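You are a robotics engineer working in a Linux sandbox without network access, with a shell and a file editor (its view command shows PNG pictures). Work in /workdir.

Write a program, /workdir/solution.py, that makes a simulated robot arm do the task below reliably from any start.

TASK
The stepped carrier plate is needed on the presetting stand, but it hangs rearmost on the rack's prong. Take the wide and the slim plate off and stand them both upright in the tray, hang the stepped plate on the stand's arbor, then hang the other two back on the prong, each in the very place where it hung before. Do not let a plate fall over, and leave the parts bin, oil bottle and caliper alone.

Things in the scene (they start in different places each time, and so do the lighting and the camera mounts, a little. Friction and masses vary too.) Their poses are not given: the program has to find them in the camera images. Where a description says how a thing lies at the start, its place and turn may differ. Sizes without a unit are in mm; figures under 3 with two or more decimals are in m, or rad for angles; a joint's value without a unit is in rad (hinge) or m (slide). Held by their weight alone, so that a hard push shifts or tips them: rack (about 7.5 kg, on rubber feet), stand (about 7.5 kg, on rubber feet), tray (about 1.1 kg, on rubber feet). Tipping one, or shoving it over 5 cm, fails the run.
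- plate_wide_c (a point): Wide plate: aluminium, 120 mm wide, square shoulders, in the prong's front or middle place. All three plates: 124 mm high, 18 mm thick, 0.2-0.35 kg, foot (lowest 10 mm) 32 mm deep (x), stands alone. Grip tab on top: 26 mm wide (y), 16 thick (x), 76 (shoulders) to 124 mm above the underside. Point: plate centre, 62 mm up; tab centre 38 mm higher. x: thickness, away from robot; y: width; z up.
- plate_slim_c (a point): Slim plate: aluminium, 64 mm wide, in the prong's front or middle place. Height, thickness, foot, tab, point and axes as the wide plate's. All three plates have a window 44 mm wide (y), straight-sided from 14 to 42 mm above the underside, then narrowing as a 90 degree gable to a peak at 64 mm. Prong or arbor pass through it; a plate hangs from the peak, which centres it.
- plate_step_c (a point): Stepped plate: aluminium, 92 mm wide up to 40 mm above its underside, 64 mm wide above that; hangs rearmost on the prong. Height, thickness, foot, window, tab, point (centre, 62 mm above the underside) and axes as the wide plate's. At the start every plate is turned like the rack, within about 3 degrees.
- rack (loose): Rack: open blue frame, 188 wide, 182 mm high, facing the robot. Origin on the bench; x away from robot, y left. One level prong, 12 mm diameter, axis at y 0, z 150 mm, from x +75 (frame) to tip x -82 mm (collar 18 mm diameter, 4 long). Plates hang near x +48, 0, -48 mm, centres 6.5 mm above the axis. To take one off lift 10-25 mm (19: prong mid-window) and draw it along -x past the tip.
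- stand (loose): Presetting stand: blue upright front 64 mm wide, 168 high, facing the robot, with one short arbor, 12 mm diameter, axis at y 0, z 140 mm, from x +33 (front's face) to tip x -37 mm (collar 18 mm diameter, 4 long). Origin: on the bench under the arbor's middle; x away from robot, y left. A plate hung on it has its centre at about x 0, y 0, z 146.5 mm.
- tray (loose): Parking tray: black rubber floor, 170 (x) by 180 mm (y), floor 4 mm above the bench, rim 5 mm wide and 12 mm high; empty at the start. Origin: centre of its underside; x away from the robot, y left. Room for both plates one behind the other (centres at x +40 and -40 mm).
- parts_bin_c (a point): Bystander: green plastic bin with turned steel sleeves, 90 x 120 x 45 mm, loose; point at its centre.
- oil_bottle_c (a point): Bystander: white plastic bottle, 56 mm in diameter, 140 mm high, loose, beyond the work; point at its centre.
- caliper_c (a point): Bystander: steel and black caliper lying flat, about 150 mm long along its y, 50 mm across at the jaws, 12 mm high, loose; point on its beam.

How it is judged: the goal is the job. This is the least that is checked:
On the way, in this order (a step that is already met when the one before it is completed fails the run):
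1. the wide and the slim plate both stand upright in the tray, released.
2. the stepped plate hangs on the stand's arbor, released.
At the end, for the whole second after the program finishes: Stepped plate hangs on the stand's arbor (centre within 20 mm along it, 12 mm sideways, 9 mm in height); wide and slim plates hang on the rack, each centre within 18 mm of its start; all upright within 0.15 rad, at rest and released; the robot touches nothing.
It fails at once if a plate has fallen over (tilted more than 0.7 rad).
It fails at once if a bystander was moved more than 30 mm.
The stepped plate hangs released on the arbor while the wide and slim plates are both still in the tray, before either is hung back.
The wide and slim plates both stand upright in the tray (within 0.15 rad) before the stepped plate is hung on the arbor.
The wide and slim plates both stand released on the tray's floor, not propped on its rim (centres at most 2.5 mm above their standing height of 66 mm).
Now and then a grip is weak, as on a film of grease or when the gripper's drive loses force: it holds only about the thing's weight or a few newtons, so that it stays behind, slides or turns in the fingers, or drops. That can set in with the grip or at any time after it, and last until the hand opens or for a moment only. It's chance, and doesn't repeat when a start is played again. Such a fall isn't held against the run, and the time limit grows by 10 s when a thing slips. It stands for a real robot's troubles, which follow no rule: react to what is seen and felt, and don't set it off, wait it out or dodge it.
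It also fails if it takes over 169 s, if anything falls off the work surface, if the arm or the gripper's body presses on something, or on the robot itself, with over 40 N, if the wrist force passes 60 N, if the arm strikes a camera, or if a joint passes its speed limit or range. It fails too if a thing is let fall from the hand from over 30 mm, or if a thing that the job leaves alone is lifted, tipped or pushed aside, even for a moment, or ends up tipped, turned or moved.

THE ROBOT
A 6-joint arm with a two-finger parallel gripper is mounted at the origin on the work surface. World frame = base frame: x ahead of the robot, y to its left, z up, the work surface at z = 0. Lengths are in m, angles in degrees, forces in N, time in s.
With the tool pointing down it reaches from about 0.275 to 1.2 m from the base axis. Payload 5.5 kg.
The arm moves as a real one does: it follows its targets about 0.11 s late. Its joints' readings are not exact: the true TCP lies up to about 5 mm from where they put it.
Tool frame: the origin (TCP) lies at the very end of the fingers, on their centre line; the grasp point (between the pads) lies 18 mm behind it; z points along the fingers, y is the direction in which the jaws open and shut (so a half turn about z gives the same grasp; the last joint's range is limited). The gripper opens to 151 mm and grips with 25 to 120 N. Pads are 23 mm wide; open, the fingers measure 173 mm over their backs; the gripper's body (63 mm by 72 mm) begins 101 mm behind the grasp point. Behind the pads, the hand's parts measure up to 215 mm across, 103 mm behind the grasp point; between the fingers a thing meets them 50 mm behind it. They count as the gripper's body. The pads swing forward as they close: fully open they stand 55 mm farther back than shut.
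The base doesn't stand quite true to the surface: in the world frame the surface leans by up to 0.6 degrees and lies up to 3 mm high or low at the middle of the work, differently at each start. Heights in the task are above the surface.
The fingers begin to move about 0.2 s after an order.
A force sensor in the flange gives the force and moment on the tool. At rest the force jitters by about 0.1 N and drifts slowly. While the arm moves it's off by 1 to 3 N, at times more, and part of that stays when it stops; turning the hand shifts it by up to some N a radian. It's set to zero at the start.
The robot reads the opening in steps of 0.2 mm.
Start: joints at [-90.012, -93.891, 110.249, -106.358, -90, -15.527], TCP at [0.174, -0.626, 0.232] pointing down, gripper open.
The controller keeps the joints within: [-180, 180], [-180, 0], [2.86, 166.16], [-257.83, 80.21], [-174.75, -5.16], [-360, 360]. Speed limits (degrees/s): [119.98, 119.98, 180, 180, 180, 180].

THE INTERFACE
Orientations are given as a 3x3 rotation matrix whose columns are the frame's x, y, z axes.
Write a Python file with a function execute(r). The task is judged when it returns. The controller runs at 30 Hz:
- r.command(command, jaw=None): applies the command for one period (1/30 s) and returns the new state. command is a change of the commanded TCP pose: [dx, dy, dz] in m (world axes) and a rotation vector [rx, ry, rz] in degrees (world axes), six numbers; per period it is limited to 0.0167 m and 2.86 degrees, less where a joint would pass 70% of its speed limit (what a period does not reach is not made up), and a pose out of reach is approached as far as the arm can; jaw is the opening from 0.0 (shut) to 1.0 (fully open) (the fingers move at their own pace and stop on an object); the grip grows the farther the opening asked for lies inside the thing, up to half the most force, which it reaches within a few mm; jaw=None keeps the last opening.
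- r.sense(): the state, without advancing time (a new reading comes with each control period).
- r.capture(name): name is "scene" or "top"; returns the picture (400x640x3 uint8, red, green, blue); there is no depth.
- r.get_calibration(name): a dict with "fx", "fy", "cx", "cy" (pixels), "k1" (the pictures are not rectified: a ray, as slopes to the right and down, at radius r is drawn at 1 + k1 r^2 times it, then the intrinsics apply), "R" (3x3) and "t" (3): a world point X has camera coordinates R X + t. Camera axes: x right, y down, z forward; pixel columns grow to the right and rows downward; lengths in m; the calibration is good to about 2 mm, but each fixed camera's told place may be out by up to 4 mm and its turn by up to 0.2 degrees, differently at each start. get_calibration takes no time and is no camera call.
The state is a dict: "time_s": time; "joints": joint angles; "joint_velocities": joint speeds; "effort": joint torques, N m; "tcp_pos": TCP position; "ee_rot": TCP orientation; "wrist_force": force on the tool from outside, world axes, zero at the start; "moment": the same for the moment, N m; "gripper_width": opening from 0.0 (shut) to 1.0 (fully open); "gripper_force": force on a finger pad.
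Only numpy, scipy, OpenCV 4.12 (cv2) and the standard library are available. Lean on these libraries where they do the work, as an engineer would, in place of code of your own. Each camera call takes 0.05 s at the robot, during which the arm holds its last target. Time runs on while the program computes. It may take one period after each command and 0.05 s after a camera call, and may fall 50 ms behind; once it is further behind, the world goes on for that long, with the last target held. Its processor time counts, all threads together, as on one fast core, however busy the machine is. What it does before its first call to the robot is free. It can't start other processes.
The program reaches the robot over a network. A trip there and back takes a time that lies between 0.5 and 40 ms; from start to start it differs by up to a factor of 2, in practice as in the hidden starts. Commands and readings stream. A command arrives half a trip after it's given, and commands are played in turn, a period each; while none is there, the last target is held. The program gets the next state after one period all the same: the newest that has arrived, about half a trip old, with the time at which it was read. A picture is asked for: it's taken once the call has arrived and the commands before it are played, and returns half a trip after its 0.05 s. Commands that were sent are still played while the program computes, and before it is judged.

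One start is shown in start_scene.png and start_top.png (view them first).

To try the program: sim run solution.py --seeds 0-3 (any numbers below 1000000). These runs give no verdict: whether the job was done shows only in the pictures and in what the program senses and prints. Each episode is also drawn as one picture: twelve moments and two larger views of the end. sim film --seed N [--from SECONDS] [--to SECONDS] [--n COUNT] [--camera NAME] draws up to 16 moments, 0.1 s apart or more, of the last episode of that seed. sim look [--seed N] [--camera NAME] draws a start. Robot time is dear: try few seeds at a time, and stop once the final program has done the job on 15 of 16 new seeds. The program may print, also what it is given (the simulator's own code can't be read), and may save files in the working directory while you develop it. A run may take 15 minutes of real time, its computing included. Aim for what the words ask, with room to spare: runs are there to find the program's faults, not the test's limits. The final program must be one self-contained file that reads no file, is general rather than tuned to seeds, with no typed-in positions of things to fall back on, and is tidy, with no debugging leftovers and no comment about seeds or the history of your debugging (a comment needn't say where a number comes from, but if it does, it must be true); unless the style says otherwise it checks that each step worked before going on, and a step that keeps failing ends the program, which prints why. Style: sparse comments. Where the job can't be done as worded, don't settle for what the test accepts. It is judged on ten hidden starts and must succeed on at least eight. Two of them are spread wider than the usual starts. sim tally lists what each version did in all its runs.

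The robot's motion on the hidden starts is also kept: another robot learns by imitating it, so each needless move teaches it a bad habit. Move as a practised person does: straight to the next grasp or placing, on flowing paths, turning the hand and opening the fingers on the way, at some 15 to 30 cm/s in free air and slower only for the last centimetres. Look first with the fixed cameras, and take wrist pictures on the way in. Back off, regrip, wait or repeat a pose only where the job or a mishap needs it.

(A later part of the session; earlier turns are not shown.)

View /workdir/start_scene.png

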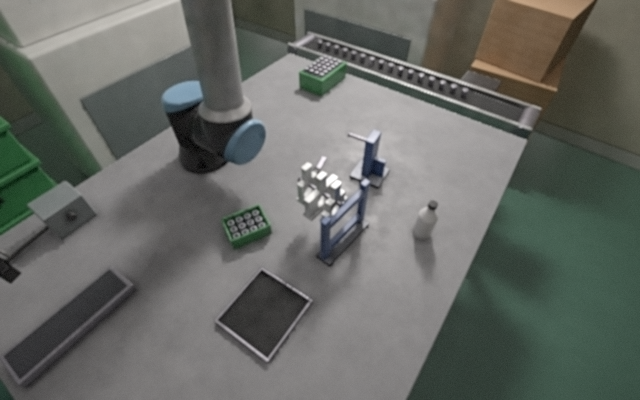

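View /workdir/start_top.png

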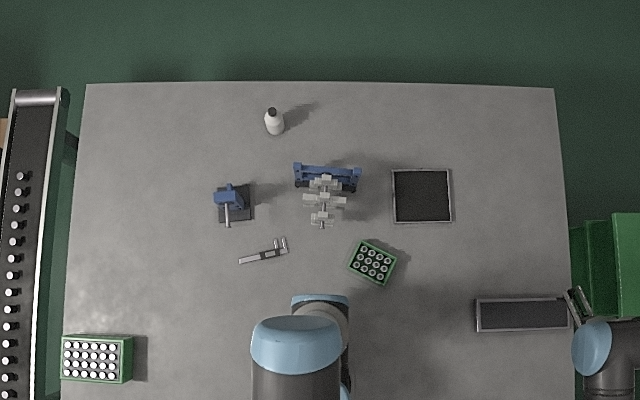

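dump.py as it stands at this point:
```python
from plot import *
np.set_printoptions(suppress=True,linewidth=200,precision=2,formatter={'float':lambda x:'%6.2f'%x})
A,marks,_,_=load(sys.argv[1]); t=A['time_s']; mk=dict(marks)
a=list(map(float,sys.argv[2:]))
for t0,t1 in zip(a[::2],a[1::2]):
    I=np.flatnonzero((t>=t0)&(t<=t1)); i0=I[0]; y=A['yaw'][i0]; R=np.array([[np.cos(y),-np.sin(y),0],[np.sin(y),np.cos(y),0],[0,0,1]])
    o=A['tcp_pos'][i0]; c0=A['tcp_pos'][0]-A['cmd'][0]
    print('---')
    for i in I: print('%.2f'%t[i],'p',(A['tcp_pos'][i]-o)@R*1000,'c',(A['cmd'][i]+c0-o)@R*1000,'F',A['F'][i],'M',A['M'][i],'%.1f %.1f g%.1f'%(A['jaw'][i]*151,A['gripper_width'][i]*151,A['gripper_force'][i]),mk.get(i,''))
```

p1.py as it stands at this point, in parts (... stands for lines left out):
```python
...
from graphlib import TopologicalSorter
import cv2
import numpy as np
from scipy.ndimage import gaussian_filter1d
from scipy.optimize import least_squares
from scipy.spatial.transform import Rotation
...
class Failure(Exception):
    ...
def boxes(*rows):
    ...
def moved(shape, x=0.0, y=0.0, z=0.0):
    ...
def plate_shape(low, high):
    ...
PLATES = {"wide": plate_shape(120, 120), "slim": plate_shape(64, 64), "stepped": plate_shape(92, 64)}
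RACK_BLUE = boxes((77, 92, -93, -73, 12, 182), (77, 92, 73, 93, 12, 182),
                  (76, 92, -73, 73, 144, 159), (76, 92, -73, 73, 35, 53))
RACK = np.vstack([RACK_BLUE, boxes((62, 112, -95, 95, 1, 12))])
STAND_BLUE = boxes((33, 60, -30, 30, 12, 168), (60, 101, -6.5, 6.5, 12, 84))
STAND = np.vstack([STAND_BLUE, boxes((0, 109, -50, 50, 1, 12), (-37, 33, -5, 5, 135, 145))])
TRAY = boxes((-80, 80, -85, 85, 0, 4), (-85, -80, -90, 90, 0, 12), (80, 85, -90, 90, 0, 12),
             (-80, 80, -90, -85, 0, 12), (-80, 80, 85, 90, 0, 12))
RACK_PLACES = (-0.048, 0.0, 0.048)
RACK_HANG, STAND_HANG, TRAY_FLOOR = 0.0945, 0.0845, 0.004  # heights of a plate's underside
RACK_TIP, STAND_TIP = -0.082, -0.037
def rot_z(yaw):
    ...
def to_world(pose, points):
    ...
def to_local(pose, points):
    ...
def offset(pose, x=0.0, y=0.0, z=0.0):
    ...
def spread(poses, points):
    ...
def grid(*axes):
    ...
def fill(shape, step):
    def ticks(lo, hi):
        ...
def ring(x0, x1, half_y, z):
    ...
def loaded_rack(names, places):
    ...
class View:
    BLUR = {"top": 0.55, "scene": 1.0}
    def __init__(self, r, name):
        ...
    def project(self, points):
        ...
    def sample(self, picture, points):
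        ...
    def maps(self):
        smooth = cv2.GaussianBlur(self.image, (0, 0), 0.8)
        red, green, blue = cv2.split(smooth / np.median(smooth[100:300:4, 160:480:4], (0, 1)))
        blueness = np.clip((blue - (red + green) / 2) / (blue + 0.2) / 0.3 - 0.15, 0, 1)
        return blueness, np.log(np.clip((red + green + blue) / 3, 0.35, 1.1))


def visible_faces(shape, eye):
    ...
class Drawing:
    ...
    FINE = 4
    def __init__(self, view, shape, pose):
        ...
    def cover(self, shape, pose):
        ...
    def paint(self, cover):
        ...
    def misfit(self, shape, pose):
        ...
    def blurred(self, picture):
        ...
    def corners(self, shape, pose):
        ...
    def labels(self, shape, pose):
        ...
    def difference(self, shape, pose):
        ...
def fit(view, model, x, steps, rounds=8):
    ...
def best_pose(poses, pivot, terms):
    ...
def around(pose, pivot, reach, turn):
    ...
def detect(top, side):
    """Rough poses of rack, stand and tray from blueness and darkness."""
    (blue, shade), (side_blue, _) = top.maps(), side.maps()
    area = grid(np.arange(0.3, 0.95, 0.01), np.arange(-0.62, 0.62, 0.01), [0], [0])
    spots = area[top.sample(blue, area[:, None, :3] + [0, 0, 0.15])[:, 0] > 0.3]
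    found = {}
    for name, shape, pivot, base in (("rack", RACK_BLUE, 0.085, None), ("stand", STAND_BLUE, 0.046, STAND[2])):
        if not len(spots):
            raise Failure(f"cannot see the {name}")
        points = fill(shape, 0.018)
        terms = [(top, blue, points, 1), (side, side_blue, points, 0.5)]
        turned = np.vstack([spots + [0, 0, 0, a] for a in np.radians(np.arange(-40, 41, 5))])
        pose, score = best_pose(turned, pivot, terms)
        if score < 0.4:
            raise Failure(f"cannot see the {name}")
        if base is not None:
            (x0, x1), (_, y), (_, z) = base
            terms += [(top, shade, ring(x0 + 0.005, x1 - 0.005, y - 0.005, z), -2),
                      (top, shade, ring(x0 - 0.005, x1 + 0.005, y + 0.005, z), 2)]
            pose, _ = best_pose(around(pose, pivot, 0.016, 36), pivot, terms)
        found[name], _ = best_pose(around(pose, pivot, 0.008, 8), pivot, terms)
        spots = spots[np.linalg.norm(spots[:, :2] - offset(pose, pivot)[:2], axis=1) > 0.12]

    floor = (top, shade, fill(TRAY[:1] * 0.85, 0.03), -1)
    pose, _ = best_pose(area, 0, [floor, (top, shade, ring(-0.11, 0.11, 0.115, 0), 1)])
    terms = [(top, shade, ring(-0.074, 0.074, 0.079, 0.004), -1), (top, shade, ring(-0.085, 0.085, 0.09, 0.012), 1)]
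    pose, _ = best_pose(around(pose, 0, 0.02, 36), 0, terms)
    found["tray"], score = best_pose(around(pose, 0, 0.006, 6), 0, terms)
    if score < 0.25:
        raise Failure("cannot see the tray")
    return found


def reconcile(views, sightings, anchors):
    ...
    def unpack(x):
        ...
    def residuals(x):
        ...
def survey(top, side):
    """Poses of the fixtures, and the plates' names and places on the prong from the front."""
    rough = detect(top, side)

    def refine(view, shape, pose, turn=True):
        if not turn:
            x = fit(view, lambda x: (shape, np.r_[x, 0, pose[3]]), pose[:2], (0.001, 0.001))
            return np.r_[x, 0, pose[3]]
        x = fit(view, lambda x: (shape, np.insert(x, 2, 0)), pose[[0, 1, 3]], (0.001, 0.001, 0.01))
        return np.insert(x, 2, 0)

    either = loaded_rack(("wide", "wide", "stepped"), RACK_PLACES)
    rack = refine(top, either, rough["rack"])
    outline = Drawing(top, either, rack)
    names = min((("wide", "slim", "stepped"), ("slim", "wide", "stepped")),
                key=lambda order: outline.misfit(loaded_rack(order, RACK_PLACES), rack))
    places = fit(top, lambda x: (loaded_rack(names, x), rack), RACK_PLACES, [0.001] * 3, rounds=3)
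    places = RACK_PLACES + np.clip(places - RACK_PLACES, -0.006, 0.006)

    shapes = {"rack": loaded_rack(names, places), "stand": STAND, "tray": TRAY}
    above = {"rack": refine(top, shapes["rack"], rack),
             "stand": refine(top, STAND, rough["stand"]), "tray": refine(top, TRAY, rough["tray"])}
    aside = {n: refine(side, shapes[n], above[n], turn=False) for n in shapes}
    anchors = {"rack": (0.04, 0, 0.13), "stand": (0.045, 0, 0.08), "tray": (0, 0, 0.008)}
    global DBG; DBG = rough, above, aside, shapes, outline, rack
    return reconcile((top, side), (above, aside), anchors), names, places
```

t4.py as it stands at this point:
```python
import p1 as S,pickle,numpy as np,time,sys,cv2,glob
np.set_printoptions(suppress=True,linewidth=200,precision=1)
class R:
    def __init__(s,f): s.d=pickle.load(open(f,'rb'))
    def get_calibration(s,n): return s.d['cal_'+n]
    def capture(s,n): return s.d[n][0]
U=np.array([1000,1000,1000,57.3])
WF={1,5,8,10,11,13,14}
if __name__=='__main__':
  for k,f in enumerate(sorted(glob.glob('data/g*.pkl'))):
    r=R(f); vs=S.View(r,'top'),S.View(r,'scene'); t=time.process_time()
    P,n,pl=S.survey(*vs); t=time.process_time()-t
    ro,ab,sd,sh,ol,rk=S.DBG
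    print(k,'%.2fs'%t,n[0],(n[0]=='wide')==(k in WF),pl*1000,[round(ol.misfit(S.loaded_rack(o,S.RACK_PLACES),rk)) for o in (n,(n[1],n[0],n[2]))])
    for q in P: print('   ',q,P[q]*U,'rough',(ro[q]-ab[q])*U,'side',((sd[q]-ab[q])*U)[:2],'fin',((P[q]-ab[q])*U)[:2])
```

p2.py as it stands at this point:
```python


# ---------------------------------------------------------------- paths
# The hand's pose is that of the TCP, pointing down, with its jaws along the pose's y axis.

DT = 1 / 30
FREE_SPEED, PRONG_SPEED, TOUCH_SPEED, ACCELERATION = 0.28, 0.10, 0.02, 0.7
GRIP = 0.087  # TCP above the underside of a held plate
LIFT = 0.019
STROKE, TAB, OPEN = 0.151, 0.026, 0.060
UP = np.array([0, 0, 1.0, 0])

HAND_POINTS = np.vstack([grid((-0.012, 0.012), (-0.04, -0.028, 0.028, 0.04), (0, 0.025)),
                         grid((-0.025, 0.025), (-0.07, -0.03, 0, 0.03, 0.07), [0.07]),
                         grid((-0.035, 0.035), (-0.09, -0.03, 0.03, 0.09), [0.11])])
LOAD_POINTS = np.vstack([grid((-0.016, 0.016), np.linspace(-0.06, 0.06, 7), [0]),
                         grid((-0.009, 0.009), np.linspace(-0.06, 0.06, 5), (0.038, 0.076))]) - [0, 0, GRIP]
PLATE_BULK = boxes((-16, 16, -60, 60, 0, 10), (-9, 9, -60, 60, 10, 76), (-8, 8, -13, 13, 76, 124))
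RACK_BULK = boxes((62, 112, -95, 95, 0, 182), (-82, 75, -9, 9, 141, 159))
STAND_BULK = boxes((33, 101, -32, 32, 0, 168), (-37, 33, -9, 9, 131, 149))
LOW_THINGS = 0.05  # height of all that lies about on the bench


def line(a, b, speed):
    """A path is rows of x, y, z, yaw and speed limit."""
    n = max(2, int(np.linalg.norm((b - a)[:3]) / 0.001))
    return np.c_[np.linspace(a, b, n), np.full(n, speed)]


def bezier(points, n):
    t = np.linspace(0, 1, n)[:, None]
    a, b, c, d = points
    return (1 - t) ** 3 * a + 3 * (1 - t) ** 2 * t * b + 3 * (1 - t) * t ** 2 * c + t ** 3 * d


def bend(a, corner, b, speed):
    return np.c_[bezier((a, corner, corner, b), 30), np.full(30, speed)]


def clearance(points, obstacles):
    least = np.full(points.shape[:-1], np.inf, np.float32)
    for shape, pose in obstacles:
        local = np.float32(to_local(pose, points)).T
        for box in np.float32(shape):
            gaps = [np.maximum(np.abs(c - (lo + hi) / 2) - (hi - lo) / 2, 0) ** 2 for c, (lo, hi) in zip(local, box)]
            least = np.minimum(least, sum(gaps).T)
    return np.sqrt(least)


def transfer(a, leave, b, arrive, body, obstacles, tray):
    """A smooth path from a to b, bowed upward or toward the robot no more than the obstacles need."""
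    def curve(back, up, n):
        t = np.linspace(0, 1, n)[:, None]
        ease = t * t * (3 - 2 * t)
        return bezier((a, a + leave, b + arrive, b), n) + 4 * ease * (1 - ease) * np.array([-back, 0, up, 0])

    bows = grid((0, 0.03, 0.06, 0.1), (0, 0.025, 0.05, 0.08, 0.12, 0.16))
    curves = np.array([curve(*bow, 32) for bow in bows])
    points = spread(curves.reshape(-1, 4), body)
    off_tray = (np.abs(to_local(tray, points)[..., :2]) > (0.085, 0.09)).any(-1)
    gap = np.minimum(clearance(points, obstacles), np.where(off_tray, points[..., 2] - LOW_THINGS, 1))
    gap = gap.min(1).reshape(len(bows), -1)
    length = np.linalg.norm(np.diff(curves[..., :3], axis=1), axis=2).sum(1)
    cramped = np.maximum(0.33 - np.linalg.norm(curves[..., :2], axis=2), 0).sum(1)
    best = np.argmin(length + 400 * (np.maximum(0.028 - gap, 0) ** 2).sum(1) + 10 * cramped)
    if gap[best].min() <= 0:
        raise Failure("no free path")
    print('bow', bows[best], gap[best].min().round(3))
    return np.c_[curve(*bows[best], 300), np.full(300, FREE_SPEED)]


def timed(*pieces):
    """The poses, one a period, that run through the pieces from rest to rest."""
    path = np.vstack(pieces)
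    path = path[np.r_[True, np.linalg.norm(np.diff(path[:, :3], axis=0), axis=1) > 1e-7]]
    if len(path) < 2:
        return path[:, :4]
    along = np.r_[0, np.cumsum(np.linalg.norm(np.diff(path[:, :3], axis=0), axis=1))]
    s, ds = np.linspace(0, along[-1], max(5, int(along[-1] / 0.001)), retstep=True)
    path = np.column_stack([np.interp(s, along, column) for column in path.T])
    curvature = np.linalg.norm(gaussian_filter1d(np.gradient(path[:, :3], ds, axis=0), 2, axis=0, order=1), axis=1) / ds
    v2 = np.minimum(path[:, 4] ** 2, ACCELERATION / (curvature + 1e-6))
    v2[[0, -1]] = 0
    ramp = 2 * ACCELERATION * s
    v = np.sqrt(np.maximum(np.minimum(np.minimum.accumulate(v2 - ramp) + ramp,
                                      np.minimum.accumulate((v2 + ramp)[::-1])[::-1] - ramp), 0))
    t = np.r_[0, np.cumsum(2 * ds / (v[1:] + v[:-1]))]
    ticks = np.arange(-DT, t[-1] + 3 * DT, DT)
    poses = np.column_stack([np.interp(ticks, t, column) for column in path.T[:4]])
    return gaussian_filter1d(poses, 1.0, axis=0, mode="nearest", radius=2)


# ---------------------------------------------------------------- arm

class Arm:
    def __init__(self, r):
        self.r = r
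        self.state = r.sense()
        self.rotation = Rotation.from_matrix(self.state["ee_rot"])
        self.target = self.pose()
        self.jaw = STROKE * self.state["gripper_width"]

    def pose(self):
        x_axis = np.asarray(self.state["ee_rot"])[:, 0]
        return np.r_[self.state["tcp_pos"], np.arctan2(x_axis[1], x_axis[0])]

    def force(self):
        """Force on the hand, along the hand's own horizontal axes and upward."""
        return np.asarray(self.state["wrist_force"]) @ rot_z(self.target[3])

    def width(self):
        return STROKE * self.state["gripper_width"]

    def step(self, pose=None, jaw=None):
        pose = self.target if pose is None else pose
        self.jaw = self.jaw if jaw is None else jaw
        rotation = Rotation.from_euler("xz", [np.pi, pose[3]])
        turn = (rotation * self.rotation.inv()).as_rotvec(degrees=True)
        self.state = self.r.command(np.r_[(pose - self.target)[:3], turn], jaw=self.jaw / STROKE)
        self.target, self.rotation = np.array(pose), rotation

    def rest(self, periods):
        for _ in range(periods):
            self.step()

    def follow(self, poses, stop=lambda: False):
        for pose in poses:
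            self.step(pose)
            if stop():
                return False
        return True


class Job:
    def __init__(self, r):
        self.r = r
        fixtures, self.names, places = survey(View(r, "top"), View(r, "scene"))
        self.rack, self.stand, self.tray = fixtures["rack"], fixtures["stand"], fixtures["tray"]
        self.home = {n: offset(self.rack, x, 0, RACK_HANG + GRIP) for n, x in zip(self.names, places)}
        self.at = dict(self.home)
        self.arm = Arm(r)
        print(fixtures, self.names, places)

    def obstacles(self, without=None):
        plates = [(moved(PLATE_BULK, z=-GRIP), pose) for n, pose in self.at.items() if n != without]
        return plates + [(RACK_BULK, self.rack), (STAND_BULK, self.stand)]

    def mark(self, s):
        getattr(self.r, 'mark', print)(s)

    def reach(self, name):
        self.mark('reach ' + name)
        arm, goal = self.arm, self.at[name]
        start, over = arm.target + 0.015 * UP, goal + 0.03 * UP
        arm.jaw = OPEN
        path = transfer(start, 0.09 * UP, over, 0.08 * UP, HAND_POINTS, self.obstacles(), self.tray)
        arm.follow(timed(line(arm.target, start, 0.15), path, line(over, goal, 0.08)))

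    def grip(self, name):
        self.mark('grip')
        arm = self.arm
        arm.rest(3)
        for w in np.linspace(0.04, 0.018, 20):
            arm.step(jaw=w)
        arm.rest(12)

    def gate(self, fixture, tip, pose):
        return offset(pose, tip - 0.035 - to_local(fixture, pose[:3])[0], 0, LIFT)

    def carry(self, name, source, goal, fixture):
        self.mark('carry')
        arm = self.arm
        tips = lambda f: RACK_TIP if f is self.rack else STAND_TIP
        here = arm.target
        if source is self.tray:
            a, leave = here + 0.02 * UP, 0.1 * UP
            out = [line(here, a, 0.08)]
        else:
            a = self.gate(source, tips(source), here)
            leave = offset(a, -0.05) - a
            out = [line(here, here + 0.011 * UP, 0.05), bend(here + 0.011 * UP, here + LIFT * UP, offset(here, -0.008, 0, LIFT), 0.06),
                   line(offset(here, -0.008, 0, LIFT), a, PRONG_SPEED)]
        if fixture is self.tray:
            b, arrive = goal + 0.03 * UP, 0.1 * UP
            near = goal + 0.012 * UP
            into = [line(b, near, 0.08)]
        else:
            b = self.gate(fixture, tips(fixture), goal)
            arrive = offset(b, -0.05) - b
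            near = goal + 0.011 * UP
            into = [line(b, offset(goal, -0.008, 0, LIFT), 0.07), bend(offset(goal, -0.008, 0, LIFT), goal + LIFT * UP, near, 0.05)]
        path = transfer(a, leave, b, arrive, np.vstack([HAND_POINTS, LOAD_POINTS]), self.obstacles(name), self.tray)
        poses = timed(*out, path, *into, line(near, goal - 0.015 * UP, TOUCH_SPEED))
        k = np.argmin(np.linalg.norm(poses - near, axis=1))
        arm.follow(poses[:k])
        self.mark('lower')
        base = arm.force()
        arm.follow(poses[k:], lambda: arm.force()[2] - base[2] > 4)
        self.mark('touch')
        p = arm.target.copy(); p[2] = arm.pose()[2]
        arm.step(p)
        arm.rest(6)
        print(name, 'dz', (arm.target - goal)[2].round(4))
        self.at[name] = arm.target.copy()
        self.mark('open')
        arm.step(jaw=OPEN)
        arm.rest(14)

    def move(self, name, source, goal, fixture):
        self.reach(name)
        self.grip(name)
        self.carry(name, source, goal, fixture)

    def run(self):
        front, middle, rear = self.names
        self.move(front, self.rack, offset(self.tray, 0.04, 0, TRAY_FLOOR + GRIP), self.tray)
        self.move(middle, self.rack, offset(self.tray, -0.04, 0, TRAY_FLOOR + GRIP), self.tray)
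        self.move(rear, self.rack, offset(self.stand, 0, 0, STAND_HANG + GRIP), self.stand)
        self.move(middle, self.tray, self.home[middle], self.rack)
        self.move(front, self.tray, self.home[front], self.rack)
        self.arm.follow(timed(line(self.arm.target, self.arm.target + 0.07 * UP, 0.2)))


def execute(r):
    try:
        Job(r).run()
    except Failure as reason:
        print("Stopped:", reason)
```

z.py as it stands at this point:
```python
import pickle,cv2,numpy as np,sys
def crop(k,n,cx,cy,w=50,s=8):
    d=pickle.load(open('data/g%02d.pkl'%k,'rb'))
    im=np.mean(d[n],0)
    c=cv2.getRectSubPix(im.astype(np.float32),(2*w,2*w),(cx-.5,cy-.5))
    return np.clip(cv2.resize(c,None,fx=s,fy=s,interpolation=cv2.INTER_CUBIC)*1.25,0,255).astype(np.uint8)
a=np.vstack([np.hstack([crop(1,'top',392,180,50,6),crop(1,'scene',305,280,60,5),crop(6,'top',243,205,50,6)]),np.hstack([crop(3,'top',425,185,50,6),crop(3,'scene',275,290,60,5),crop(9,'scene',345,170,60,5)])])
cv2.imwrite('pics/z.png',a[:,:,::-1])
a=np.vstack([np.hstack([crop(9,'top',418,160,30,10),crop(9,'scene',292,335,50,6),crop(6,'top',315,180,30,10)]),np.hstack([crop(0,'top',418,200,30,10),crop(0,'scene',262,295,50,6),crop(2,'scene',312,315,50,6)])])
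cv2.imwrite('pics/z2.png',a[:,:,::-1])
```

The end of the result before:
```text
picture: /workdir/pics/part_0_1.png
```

```bash
cd /workdir; python3 - <<'E'
s=open('p1.py').read()
a=s.index("    floor = (top, shade"); b=s.index("    return found")
s=s[:a]+'''    inner, rim = ring(-0.074, 0.074, 0.079, 0.004), ring(-0.084, 0.084, 0.089, 0.012)
    floor, bench = fill(TRAY[:1] * 0.85, 0.03), ring(-0.11, 0.11, 0.115, 0)
    pose, score = best_pose(area, 0, [(top, shade, floor, -1), (top, shade, bench, 1),
                                      (side, side_shade, floor, -1), (side, side_shade, bench, 1)])
    terms = [(top, shade, inner, -1), (top, shade, rim, 1)]
    pose, _ = best_pose(around(pose, 0, 0.02, 36), 0, terms)
    found["tray"], edge = best_pose(around(pose, 0, 0.006, 6), 0, terms)
    global SC; SC = score, edge
    if score < 0.4 or edge < 0.1:
        raise Failure("cannot see the tray")
'''+s[b:]
s=s.replace("(side_blue, _)","(side_blue, side_shade)").replace("0.35, 1.1))","0.3, 1.6))")
s=s.replace('''    outline = Drawing(top, either, rack)
''','''    outlines = [(Drawing(top, either, rack), rack)]
    beside = refine(side, either, rack, turn=False)
    outlines.append((Drawing(side, either, beside), beside))
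''').replace("outline.misfit(loaded_rack(order, RACK_PLACES), rack))","sum(d.misfit(loaded_rack(order, RACK_PLACES), pose) for d, pose in outlines))").replace("shapes, outline, rack","shapes, outlines, rack")
open('p1.py','w').write(s)
t=open('t4.py').read()
t=t.replace("round(ol.misfit(S.loaded_rack(o,S.RACK_PLACES),rk))","[round(d.misfit(S.loaded_rack(o,S.RACK_PLACES),p)) for d,p in ol]").replace("n[0],(n","np.array(S.SC)*100,n[0],(n")
open('t4.py','w').write(t)

s=open('p2.py').read()
s=s.replace("LIFT = 0.019","LIFT = 0.020")
s=s.replace('''    for shape, pose in obstacles:
''','''    for shape, pose in obstacles:
''')
s=s.replace('''    def width(self):''','''    def load(self):
        """Force at the fingers in the hand's axes; the sideways parts come from the moment, which is steadier."""
        mx, my, _ = np.asarray(self.state["moment"]) @ rot_z(self.target[3])
        return np.array([-my / 0.43, mx / 0.43, self.state["wrist_force"][2]])

    def width(self):''')
a=s.index("    def obstacles(self"); b=s.index("    def mark(")
s=s[:a]+'''    def obstacles(self, without=None, passing=()):
        plates = [(moved(PLATE_BULK[:2] if n in passing else PLATE_BULK, z=-GRIP), pose)
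                  for n, pose in self.at.items() if n != without]
        return plates + [(RACK_BULK, self.rack), (STAND_BULK, self.stand)]

'''+s[b:]
s=s.replace("start, over = arm.target + 0.015 * UP, goal + 0.03 * UP","start, over = arm.target + 0.025 * UP, goal + 0.03 * UP")
s=s.replace("transfer(start, 0.09 * UP, over, 0.08 * UP, HAND_POINTS, self.obstacles(), self.tray)","transfer(start, 0.08 * UP, over, 0.08 * UP, HAND_POINTS, self.obstacles(passing=(name, self.last)), self.tray)\n        self.last = name")
s=s.replace("        self.arm = Arm(r)\n","        self.arm = Arm(r)\n        self.last = None\n")
a=s.index("    def grip(self"); b=s.index("    def gate(")
s=s[:a]+'''    def grip(self, name, hanging):
        self.mark('grip')
        arm = self.arm
        start = arm.target.copy()
        for jaw in np.linspace(OPEN, 0.044, 6):
            arm.step(jaw=jaw)
        base = arm.load()
        for _ in range(150):
            arm.step(jaw=max(arm.jaw - (0.06 if arm.jaw > 0.036 else 0.025) * DT, 0.018))
            slack, push = arm.width() - TAB, (arm.load() - base)[1]
            if slack < 0:
                break
            if abs(push) > 0.4 and slack > 0.001:
                shift = np.sign(push) * slack * (1.3 if hanging else 0.5)
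                print('  shift', round(shift * 1000, 1))
                arm.jaw = arm.width()
                arm.follow(timed(line(arm.target, offset(arm.target, 0, shift), 0.06)))
                arm.rest(3)
        arm.jaw = 0.018
        for _ in range(12):
            arm.step()
            if arm.state["gripper_force"] > 50:
                break
        print('  gripped', (arm.load() - base).round(1), round(arm.width() * 1000, 1))
        return (arm.target - start)

'''+s[b:]
a=s.index("        arm.follow(poses[:k])"); b=s.index("    def run(self")
s=s[:a]+'''        k0 = np.argmin(np.linalg.norm(poses - a, axis=1))
        arm.follow(poses[:k0])
        print('  width', round(arm.width() * 1000, 1))
        arm.follow(poses[k0:k])
        self.mark('lower')
        loads = []
        for _ in range(3):
            arm.step(poses[k]); k += 1; loads.append(arm.load())
        base = np.mean(loads, 0)
        arm.follow(poses[k:], lambda: arm.load()[2] - base[2] > 3 or abs(arm.load()[1] - base[1]) > 1.5)
        self.mark('touch')
        touch = arm.target.copy(); touch[2] = arm.pose()[2]
        arm.step(touch)
        push = arm.load() - base
        if fixture is not self.tray and abs(push[1]) > 0.4 * push[2]:
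            side = np.sign(push[1])
            arm.follow(timed(line(touch, offset(touch, 0, side * 0.014, -0.014), TOUCH_SPEED)), lambda: (arm.load() - base)[1] * side < -1.0 or (arm.load() - base)[2] - 1.5 * abs((arm.load() - base)[1]) > 4)
            self.mark('seated')
            touch = np.r_[arm.pose()[:3], touch[3]]
            arm.step(touch)
        arm.rest(5)
        print(name, 'd', (to_local(goal, arm.target[:3]) * 1000).round(1), push.round(1), (arm.load() - base).round(1))
        self.at[name] = arm.target.copy()
        self.mark('open')
        arm.step(jaw=0.028)
        arm.rest(2)
        arm.step(jaw=OPEN)
        arm.rest(9)

    def move(self, name, source, goal, fixture):
        self.reach(name)
        shift = self.grip(name, source is not self.tray)
        if source is self.rack:
            for pose in [self.rack] + [self.home[n] for n in self.names]:
                pose += shift
            if name == self.names[0]:
                self.stand += 0.8 * shift
        self.carry(name, source, goal(), fixture)

'''+s[b:]
s=s.replace("self.rack, offset(","self.rack, lambda: offset(").replace("self.tray, self.home[","self.tray, lambda: self.home[").replace("    print('bow', bows[best], gap[best].min().round(3))","    print('  bow', bows[best], gap[best].min().round(3))")
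s=s.replace("print(fixtures, self.names, places)","print({k:(v*[1000,1000,1000,57.3]).round(1).tolist() for k,v in fixtures.items()}, self.names)")
open('p2.py','w').write(s)
E
OMP_NUM_THREADS=1 python3 t4.py | grep -v -E "rack|stand|tray"; cat p1.py p2.py wrap.py > dev.py; sim run dev.py --seeds 1
```

```text
0 1.51s [153.1 104.7] slim True [-48.    0.1  48.2] [[3580, 2341], [3741, 2461]]
1 1.21s [157.5 107.4] wide True [-48.9   0.5  50.4] [[2636, 4768], [3258, 5990]]
2 0.93s [154.5 136.1] wide False [-49.7  -0.6  49.4] [[2448, 2051], [2596, 2573]]
3 0.87s [192.2 108.5] slim True [-48.   -0.1  48.1] [[2436, 2979], [2799, 3589]]
4 0.79s [175.8 109.4] slim True [-47.6   0.3  48.4] [[2335, 714], [2751, 830]]
5 0.78s [184.4 107.2] wide True [-48.7  -0.7  49.8] [[3045, 2546], [3513, 2904]]
6 0.67s [179.6  96.5] slim True [-49.4   0.3  49.1] [[2223, 695], [2559, 923]]
7 1.00s [165.7 113.1] slim True [-50.5   0.2  48.2] [[3345, 1128], [4244, 1388]]
8 1.05s [211.2 114.8] wide True [-49.7   0.9  48.5] [[2781, 1930], [3784, 2250]]
9 1.27s [182.  110.7] slim True [-48.1  -2.2  49.1] [[2611, 3453], [2835, 3938]]
10 1.01s [161.4  92.5] wide True [-47.6   0.7  48.7] [[2488, 903], [2794, 1374]]
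11 0.96s [234.7 122.9] wide True [-49.8   0.3  48.4] [[2527, 1459], [3057, 2003]]
12 1.00s [218.7 126.3] slim True [-48.6   0.1  47.2] [[2483, 1322], [3361, 1374]]
13 0.95s [208.4 109.7] wide True [-47.9  -0.9  49.1] [[3509, 986], [3987, 1119]]
14 1.07s [155.7 108.2] wide True [-48.7   1.4  48.4] [[3081, 1046], [3604, 1390]]
15 1.28s [140.   90.2] slim True [-48.3  -1.5  49.3] [[3272, 1449], [4017, 1569]]
seed 1: ran (53.93 s, 0.59 s of it while the program computed)
  peaks (forces smoothed over 0.04 s; joint_speed as a share of its limit): {'wrist_N': 28.11, 'joint_speed': 0.31}
  printed:
    log 0055
    {'rack': [556.8, -213.9, -1.7, -2.8], 'stand': [650.1, 308.0, -1.6, -1.4], 'tray': [499.5, 96.2, -1.5, 0.5]} ('wide', 'slim', 'stepped')
      bow [0. 0.] 0.033
      shift -18.8
      shift 16.8
      shift -12.2
      shift 11.4
      shift -10.5
      shift 7.3
      gripped [-1.8 -1.   3.9] 24.3
      bow [0. 0.] 0.026
      width 24.1
    wide d [-0.  -0.   1.7] [-2.9 -2.4 15.9] [-2.2 -0.4  5.2]
      bow [0. 0.] 0.033
      shift -5.6
      shift 5.6
      shift -1.6
      gripped [-2.   0.3  4.3] 24.3
      bow [0. 0.] 0.026
      width 24.1
    slim d [-0.  -0.   1.4] [-4.3 -0.7 22.8] [-2.9 -0.1  7.8]
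      bow [0. 0.] 0.03
      gripped [-1.6 -0.2  5.1] 24.3
      bow [0.   0.08] 0.026
      width 24.1
    stepped d [ 0.   0.  -0.2] [-5.2 -2.  17.7] [ 0.8 -0.8  3.2]
      bow [0. 0.] 0.035
      gripped [-1.3 -1.6  6. ] 24.3
      bow [0.    0.025] 0.026
      width 24.1
    slim d [ 0.1 -0.4  0.4] [-1.1 -3.1  6.3] [-1.2 -0.1  5.7]
      bow [0. 0.] 0.036
      shift -0.9
      gripped [-1.4  2.3  7. ] 24.6
      bow [0. 0.] 0.021
      width 24.1
    wide d [0. 0. 2.] [-2.9  0.2  8.9] [ 0.3 -0.4  0.8]
seed 1 drawn, picture: /workdir/pics/film_18_1.png
1 run
```

```bash
cd /workdir; python3 dump.py 0055 3.7 6.2 | cut -c1-200; cat > t6.py <<'E'
from t4 import *
r=R('data/g02.pkl'); vs=S.View(r,'top'),S.View(r,'scene'); S.survey(*vs)
rows=[]
for d,p in S.DBG[4]:
    row=[d.patch]
    for o in (("wide", "slim", "stepped"), ("slim", "wide", "stepped")):
        sh=S.loaded_rack(o,S.RACK_PLACES); d.misfit(sh,p); im=d.patch.copy(); im[d.mask]+=d.difference(sh,p); row.append(im)
    rows.append(np.hstack([cv2.resize(i,(500,500),interpolation=cv2.INTER_CUBIC) for i in row]))
cv2.imwrite('pics/z.png',np.clip(np.vstack(rows)[...,::-1]*1.3,0,255).astype(np.uint8))
E
python3 t6.py
```

View /workdir/pics/z.png

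```text
---
3.73 p [  0.00   0.00   0.00] c [ -0.01  -0.02 -10.23] F [  2.36   7.42  -0.50] M [  0.05  -0.03   0.14] 60.0 60.0 g0.0 
3.76 p [ -0.01  -0.00  -2.63] c [ -0.01  -0.02 -11.35] F [  2.16   7.26  -0.62] M [  0.03  -0.02   0.13] 60.0 60.0 g0.0 
3.79 p [ -0.03   0.01  -5.13] c [ -0.01  -0.02 -11.93] F [  2.24   7.16  -0.22] M [  0.03  -0.03   0.12] 60.0 60.0 g0.0 
3.83 p [ -0.07   0.04  -7.38] c [ -0.01  -0.02 -12.12] F [  1.97   6.88  -1.06] M [  0.03  -0.03   0.13] 60.0 60.0 g0.0 
3.86 p [ -0.13   0.08  -9.20] c [ -0.01  -0.02 -12.16] F [  1.61   7.01  -0.91] M [  0.02  -0.04   0.13] 60.0 60.0 g0.0 
3.89 p [ -0.17   0.11 -10.53] c [ -0.01  -0.02 -12.16] F [  1.61   6.79  -0.42] M [  0.03  -0.02   0.12] 60.0 60.0 g0.0 grip
3.92 p [ -0.18   0.12 -11.37] c [ -0.01  -0.02 -12.16] F [  1.65   6.84  -0.63] M [  0.04  -0.04   0.12] 56.8 60.0 g0.0 
3.96 p [ -0.17   0.11 -11.83] c [ -0.01  -0.02 -12.16] F [  1.60   7.04  -0.33] M [  0.03  -0.02   0.13] 53.6 60.0 g0.0 
3.99 p [ -0.13   0.09 -12.04] c [ -0.01  -0.02 -12.16] F [  1.58   6.93   0.12] M [  0.02  -0.03   0.12] 50.4 60.0 g0.0 
4.03 p [ -0.10   0.06 -12.13] c [ -0.01  -0.02 -12.16] F [  1.38   6.81   0.15] M [  0.03  -0.03   0.13] 47.2 60.0 g0.0 
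4.06 p [ -0.07   0.03 -12.15] c [ -0.01  -0.02 -12.16] F [  1.86   7.14   0.22] M [  0.04  -0.03   0.12] 44.0 60.0 g0.0 
4.09 p [ -0.04   0.01 -12.15] c [ -0.01  -0.02 -12.16] F [  1.69   7.19   0.07] M [  0.03  -0.03   0.12] 42.0 60.0 g0.0 
4.12 p [ -0.03   0.00 -12.15] c [ -0.01  -0.02 -12.16] F [  1.61   6.93   0.06] M [  0.04  -0.04   0.12] 40.0 60.0 g0.0 
4.16 p [ -0.02  -0.01 -12.14] c [ -0.01  -0.02 -12.16] F [  1.67   6.97   0.13] M [  0.02  -0.03   0.12] 38.0 57.8 g0.0 
4.19 p [ -0.01  -0.01 -12.14] c [ -0.01  -0.02 -12.16] F [  1.66   7.00   0.12] M [  0.04  -0.03   0.12] 36.0 54.7 g0.0 
4.22 p [ -0.01  -0.01 -12.14] c [ -0.01  -0.02 -12.16] F [  1.76   7.07  -0.05] M [  0.03  -0.02   0.13] 35.2 51.6 g0.0 
4.26 p [ -0.01  -0.02 -12.13] c [ -0.01  -0.02 -12.16] F [  1.72   6.95   0.03] M [  0.03  -0.03   0.12] 34.3 48.2 g0.0 
4.29 p [ -0.01  -0.01 -12.13] c [ -0.01  -0.02 -12.16] F [  1.66   7.11  -0.05] M [  0.03  -0.03   0.13] 33.5 45.1 g0.0 
4.33 p [ -0.01  -0.01 -12.13] c [ -0.01  -0.02 -12.16] F [  1.65   7.03   0.00] M [  0.02  -0.02   0.13] 32.7 42.5 g0.0 
4.36 p [  0.00  -0.07 -12.11] c [ -0.01  -0.02 -12.16] F [  1.58   6.15   1.36] M [ -0.23   0.02   0.11] 31.8 40.5 g0.3 
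4.39 p [  0.04  -0.09 -12.06] c [ -0.01  -0.05 -12.16] F [  1.57   6.86   0.15] M [ -0.00  -0.03   0.12] 40.5 38.5 g0.0 
4.42 p [  0.01  -0.06 -12.09] c [ -0.01  -0.26 -12.16] F [  1.60   6.16   0.69] M [ -0.20  -0.01   0.11] 40.5 36.5 g0.3 
4.46 p [  0.02  -0.06 -12.09] c [ -0.01  -0.86 -12.16] F [  1.56   6.88   0.11] M [  0.04  -0.03   0.11] 40.5 35.4 g0.0 
4.49 p [ -0.01  -0.08 -12.11] c [ -0.01  -1.95 -12.16] F [  1.63   7.18  -0.10] M [  0.05  -0.02   0.12] 40.5 34.5 g0.0 
4.53 p [ -0.03  -0.24 -12.11] c [ -0.01  -3.53 -12.16] F [  1.89   6.74   0.51] M [ -0.15  -0.00   0.11] 40.5 33.6 g0.3 
4.56 p [ -0.01  -0.54 -12.09] c [ -0.01  -5.43 -12.16] F [  1.82   7.41   0.35] M [  0.06  -0.02   0.13] 40.5 32.8 g0.0 
4.59 p [ -0.01  -1.13 -12.10] c [ -0.01  -7.42 -12.16] F [  1.67   7.55   0.15] M [  0.15  -0.03   0.11] 40.5 32.1 g0.0 
4.62 p [ -0.01  -2.11 -12.11] c [ -0.01  -9.42 -12.16] F [  2.25   7.56   0.22] M [  0.14  -0.03   0.13] 40.5 34.5 g0.0 
4.66 p [ -0.01  -3.47 -12.12] c [ -0.01 -11.42 -12.16] F [  2.15   7.29  -0.09] M [  0.12  -0.02   0.14] 40.5 39.2 g0.0 
4.69 p [ -0.01  -5.11 -12.12] c [ -0.01 -13.41 -12.16] F [  2.22   6.93  -0.40] M [  0.09  -0.02   0.13] 40.5 40.3 g0.0 
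4.72 p [ -0.01  -6.93 -12.12] c [ -0.01 -15.30 -12.16] F [  2.01   7.24   0.22] M [  0.07  -0.02   0.13] 40.5 40.5 g0.0 
4.76 p [  0.00  -8.85 -12.11] c [ -0.01 -16.90 -12.16] F [  2.11   6.88   0.16] M [  0.05  -0.04   0.13] 40.5 40.5 g0.0 
4.79 p [  0.00 -10.80 -12.11] c [ -0.01 -18.00 -12.16] F [  1.51   7.10   0.54] M [  0.16  -0.00   0.12] 40.5 40.5 g0.4 
4.83 p [  0.01 -12.71 -12.12] c [ -0.01 -18.60 -12.16] F [  1.96   7.31  -0.20] M [  0.00  -0.04   0.12] 40.5 40.5 g0.0 
4.86 p [  0.01 -14.51 -12.12] c [ -0.01 -18.82 -12.16] F [  2.07   6.90   0.08] M [ -0.03  -0.02   0.12] 40.5 40.5 g0.0 
4.89 p [  0.01 -16.02 -12.12] c [ -0.01 -18.86 -12.16] F [  1.91   6.48  -0.15] M [ -0.06  -0.03   0.12] 40.5 40.5 g0.0 
4.92 p [  0.01 -17.15 -12.12] c [ -0.01 -18.86 -12.16] F [  1.51   7.03   0.04] M [  0.11  -0.00   0.12] 40.5 40.5 g0.2 
4.96 p [  0.01 -17.95 -12.12] c [ -0.01 -18.86 -12.16] F [  1.45   6.16  -0.19] M [ -0.06  -0.02   0.12] 40.5 40.5 g0.0 
4.99 p [  0.00 -18.41 -12.13] c [ -0.01 -18.86 -12.16] F [  1.66   6.39   0.08] M [ -0.04  -0.02   0.13] 40.5 40.5 g0.0 
5.03 p [ -0.01 -18.66 -12.14] c [ -0.01 -18.86 -12.16] F [  1.80   6.80   0.01] M [ -0.00  -0.04   0.12] 40.5 40.5 g0.0 
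5.06 p [ -0.01 -18.77 -12.14] c [ -0.01 -18.86 -12.16] F [  1.74   7.37   0.10] M [  0.15  -0.00   0.13] 38.5 40.5 g0.2 
5.09 p [ -0.02 -18.81 -12.15] c [ -0.01 -18.86 -12.16] F [  1.71   7.08   0.12] M [  0.03  -0.01   0.12] 36.5 40.5 g0.0 
5.12 p [ -0.02 -18.84 -12.15] c [ -0.01 -18.86 -12.16] F [  1.89   7.28   0.15] M [  0.11  -0.01   0.12] 34.5 40.5 g0.1 
5.16 p [ -0.02 -18.84 -12.15] c [ -0.01 -18.86 -12.16] F [  1.91   7.25  -0.05] M [  0.10  -0.02   0.13] 33.7 40.5 g0.1 
5.19 p [ -0.01 -18.84 -12.15] c [ -0.01 -18.86 -12.16] F [  1.76   7.32   0.25] M [  0.11  -0.02   0.12] 32.8 40.5 g0.1 
5.22 p [ -0.02 -18.84 -12.15] c [ -0.01 -18.86 -12.16] F [  1.83   7.34   0.09] M [  0.12  -0.03   0.13] 32.0 40.5 g0.1 
5.26 p [ -0.02 -18.84 -12.14] c [ -0.01 -18.86 -12.16] F [  1.77   7.42   0.20] M [  0.11  -0.02   0.13] 31.2 40.5 g0.1 
5.29 p [ -0.01 -18.79 -12.15] c [ -0.01 -18.86 -12.16] F [  1.75   8.32   1.10] M [  0.42  -0.02   0.13] 30.3 38.9 g0.4 
5.33 p [  0.01 -18.82 -12.12] c [ -0.01 -18.83 -12.16] F [  1.71   7.31   0.43] M [  0.12  -0.02   0.12] 38.9 37.0 g0.1 
5.36 p [  0.01 -18.83 -12.11] c [ -0.01 -18.61 -12.16] F [  1.81   8.36   1.48] M [  0.48   0.00   0.11] 38.9 35.0 g0.6 
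5.39 p [  0.02 -18.84 -12.10] c [ -0.01 -18.02 -12.16] F [  1.68   5.82   0.12] M [ -0.31  -0.03   0.11] 38.9 33.9 g0.7 
5.42 p [  0.03 -18.76 -12.10] c [ -0.01 -16.93 -12.16] F [  1.32   9.23   2.58] M [  1.02   0.18   0.13] 38.9 33.2 g4.7 
5.46 p [  0.07 -18.54 -12.07] c [ -0.01 -15.34 -12.16] F [  0.72   9.73   3.79] M [  1.28   0.43   0.15] 38.9 32.3 g9.5 
5.49 p [  0.08 -18.24 -12.02] c [ -0.01 -13.45 -12.16] F [  0.62   9.31   4.84] M [  1.13   0.52   0.15] 38.9 31.6 g14.7 
5.53 p [  0.11 -17.73 -11.93] c [ -0.01 -11.46 -12.16] F [  0.65   6.90   5.80] M [  0.19   0.56   0.14] 38.9 31.0 g19.3 
5.56 p [  0.17 -16.89 -11.82] c [ -0.01  -9.46 -12.16] F [  2.63   6.18   0.87] M [ -0.08  -0.07   0.13] 38.9 33.6 g0.0 
5.59 p [  0.11 -15.48 -11.94] c [ -0.01  -7.47 -12.16] F [  1.75   6.74  -0.20] M [ -0.05  -0.02   0.11] 38.9 38.1 g0.0 
5.62 p [  0.05 -13.79 -12.05] c [ -0.01  -5.58 -12.16] F [  1.30   6.74  -0.09] M [ -0.02  -0.01   0.11] 38.9 38.9 g0.0 
5.66 p [  0.01 -11.95 -12.10] c [ -0.01  -3.98 -12.16] F [  1.92   6.65  -0.15] M [  0.02  -0.03   0.12] 38.9 38.9 g0.0 
5.69 p [  0.00 -10.04 -12.12] c [ -0.01  -2.89 -12.16] F [  1.63   6.53  -0.33] M [  0.02  -0.03   0.11] 38.9 38.9 g0.0 
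5.72 p [ -0.00  -8.13 -12.13] c [ -0.01  -2.29 -12.16] F [  1.67   7.04  -0.23] M [  0.06  -0.04   0.12] 38.9 38.9 g0.0 
5.76 p [ -0.01  -6.35 -12.14] c [ -0.01  -2.07 -12.16] F [  1.64   7.33  -0.20] M [  0.11  -0.04   0.11] 38.9 38.9 g0.0 
5.79 p [ -0.02  -4.84 -12.13] c [ -0.01  -2.03 -12.16] F [  1.75   7.31  -0.33] M [  0.14  -0.03   0.11] 38.9 38.9 g0.0 
5.83 p [ -0.02  -3.69 -12.13] c [ -0.01  -2.03 -12.16] F [  1.69   7.21  -0.13] M [  0.14  -0.03   0.12] 38.9 38.9 g0.0 
5.86 p [ -0.02  -2.92 -12.12] c [ -0.01  -2.03 -12.16] F [  1.83   7.03  -0.12] M [  0.13  -0.02   0.11] 38.9 38.9 g0.0 
5.89 p [ -0.02  -2.47 -12.12] c [ -0.01  -2.03 -12.16] F [  1.51   7.17  -0.36] M [  0.10  -0.02   0.11] 38.9 38.9 g0.0 
5.92 p [ -0.01  -2.22 -12.12] c [ -0.01  -2.03 -12.16] F [  1.46   7.13  -0.28] M [  0.07  -0.02   0.11] 38.9 38.9 g0.0 
5.96 p [ -0.01  -2.11 -12.11] c [ -0.01  -2.03 -12.16] F [  1.54   6.95  -0.06] M [  0.04  -0.02   0.12] 36.9 38.9 g0.0 
5.99 p [ -0.01  -2.06 -12.12] c [ -0.01  -2.03 -12.16] F [  1.18   6.81  -0.06] M [  0.04  -0.02   0.10] 34.9 38.9 g0.0 
6.03 p [ -0.01  -2.03 -12.12] c [ -0.01  -2.03 -12.16] F [  1.42   6.78  -0.22] M [  0.03  -0.03   0.12] 34.1 38.9 g0.0 
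6.06 p [ -0.01  -2.02 -12.12] c [ -0.01  -2.03 -12.16] F [  1.51   6.67  -0.16] M [  0.04  -0.02   0.11] 33.3 38.9 g0.0 
6.09 p [ -0.01  -2.02 -12.12] c [ -0.01  -2.03 -12.16] F [  1.51   6.86  -0.10] M [  0.03  -0.02   0.12] 32.4 38.9 g0.0 
6.12 p [ -0.01  -2.02 -12.13] c [ -0.01  -2.03 -12.16] F [  1.63   6.79  -0.10] M [  0.03  -0.04   0.11] 31.6 38.9 g0.0 
6.16 p [ -0.01  -2.02 -12.12] c [ -0.01  -2.03 -12.16] F [  1.72   6.73  -0.09] M [  0.04  -0.03   0.12] 30.8 38.9 g0.0 
6.19 p [ -0.01  -2.02 -12.13] c [ -0.01  -2.03 -12.16] F [  1.57   6.77  -0.16] M [  0.03  -0.02   0.11] 29.9 37.4 g0.0
```

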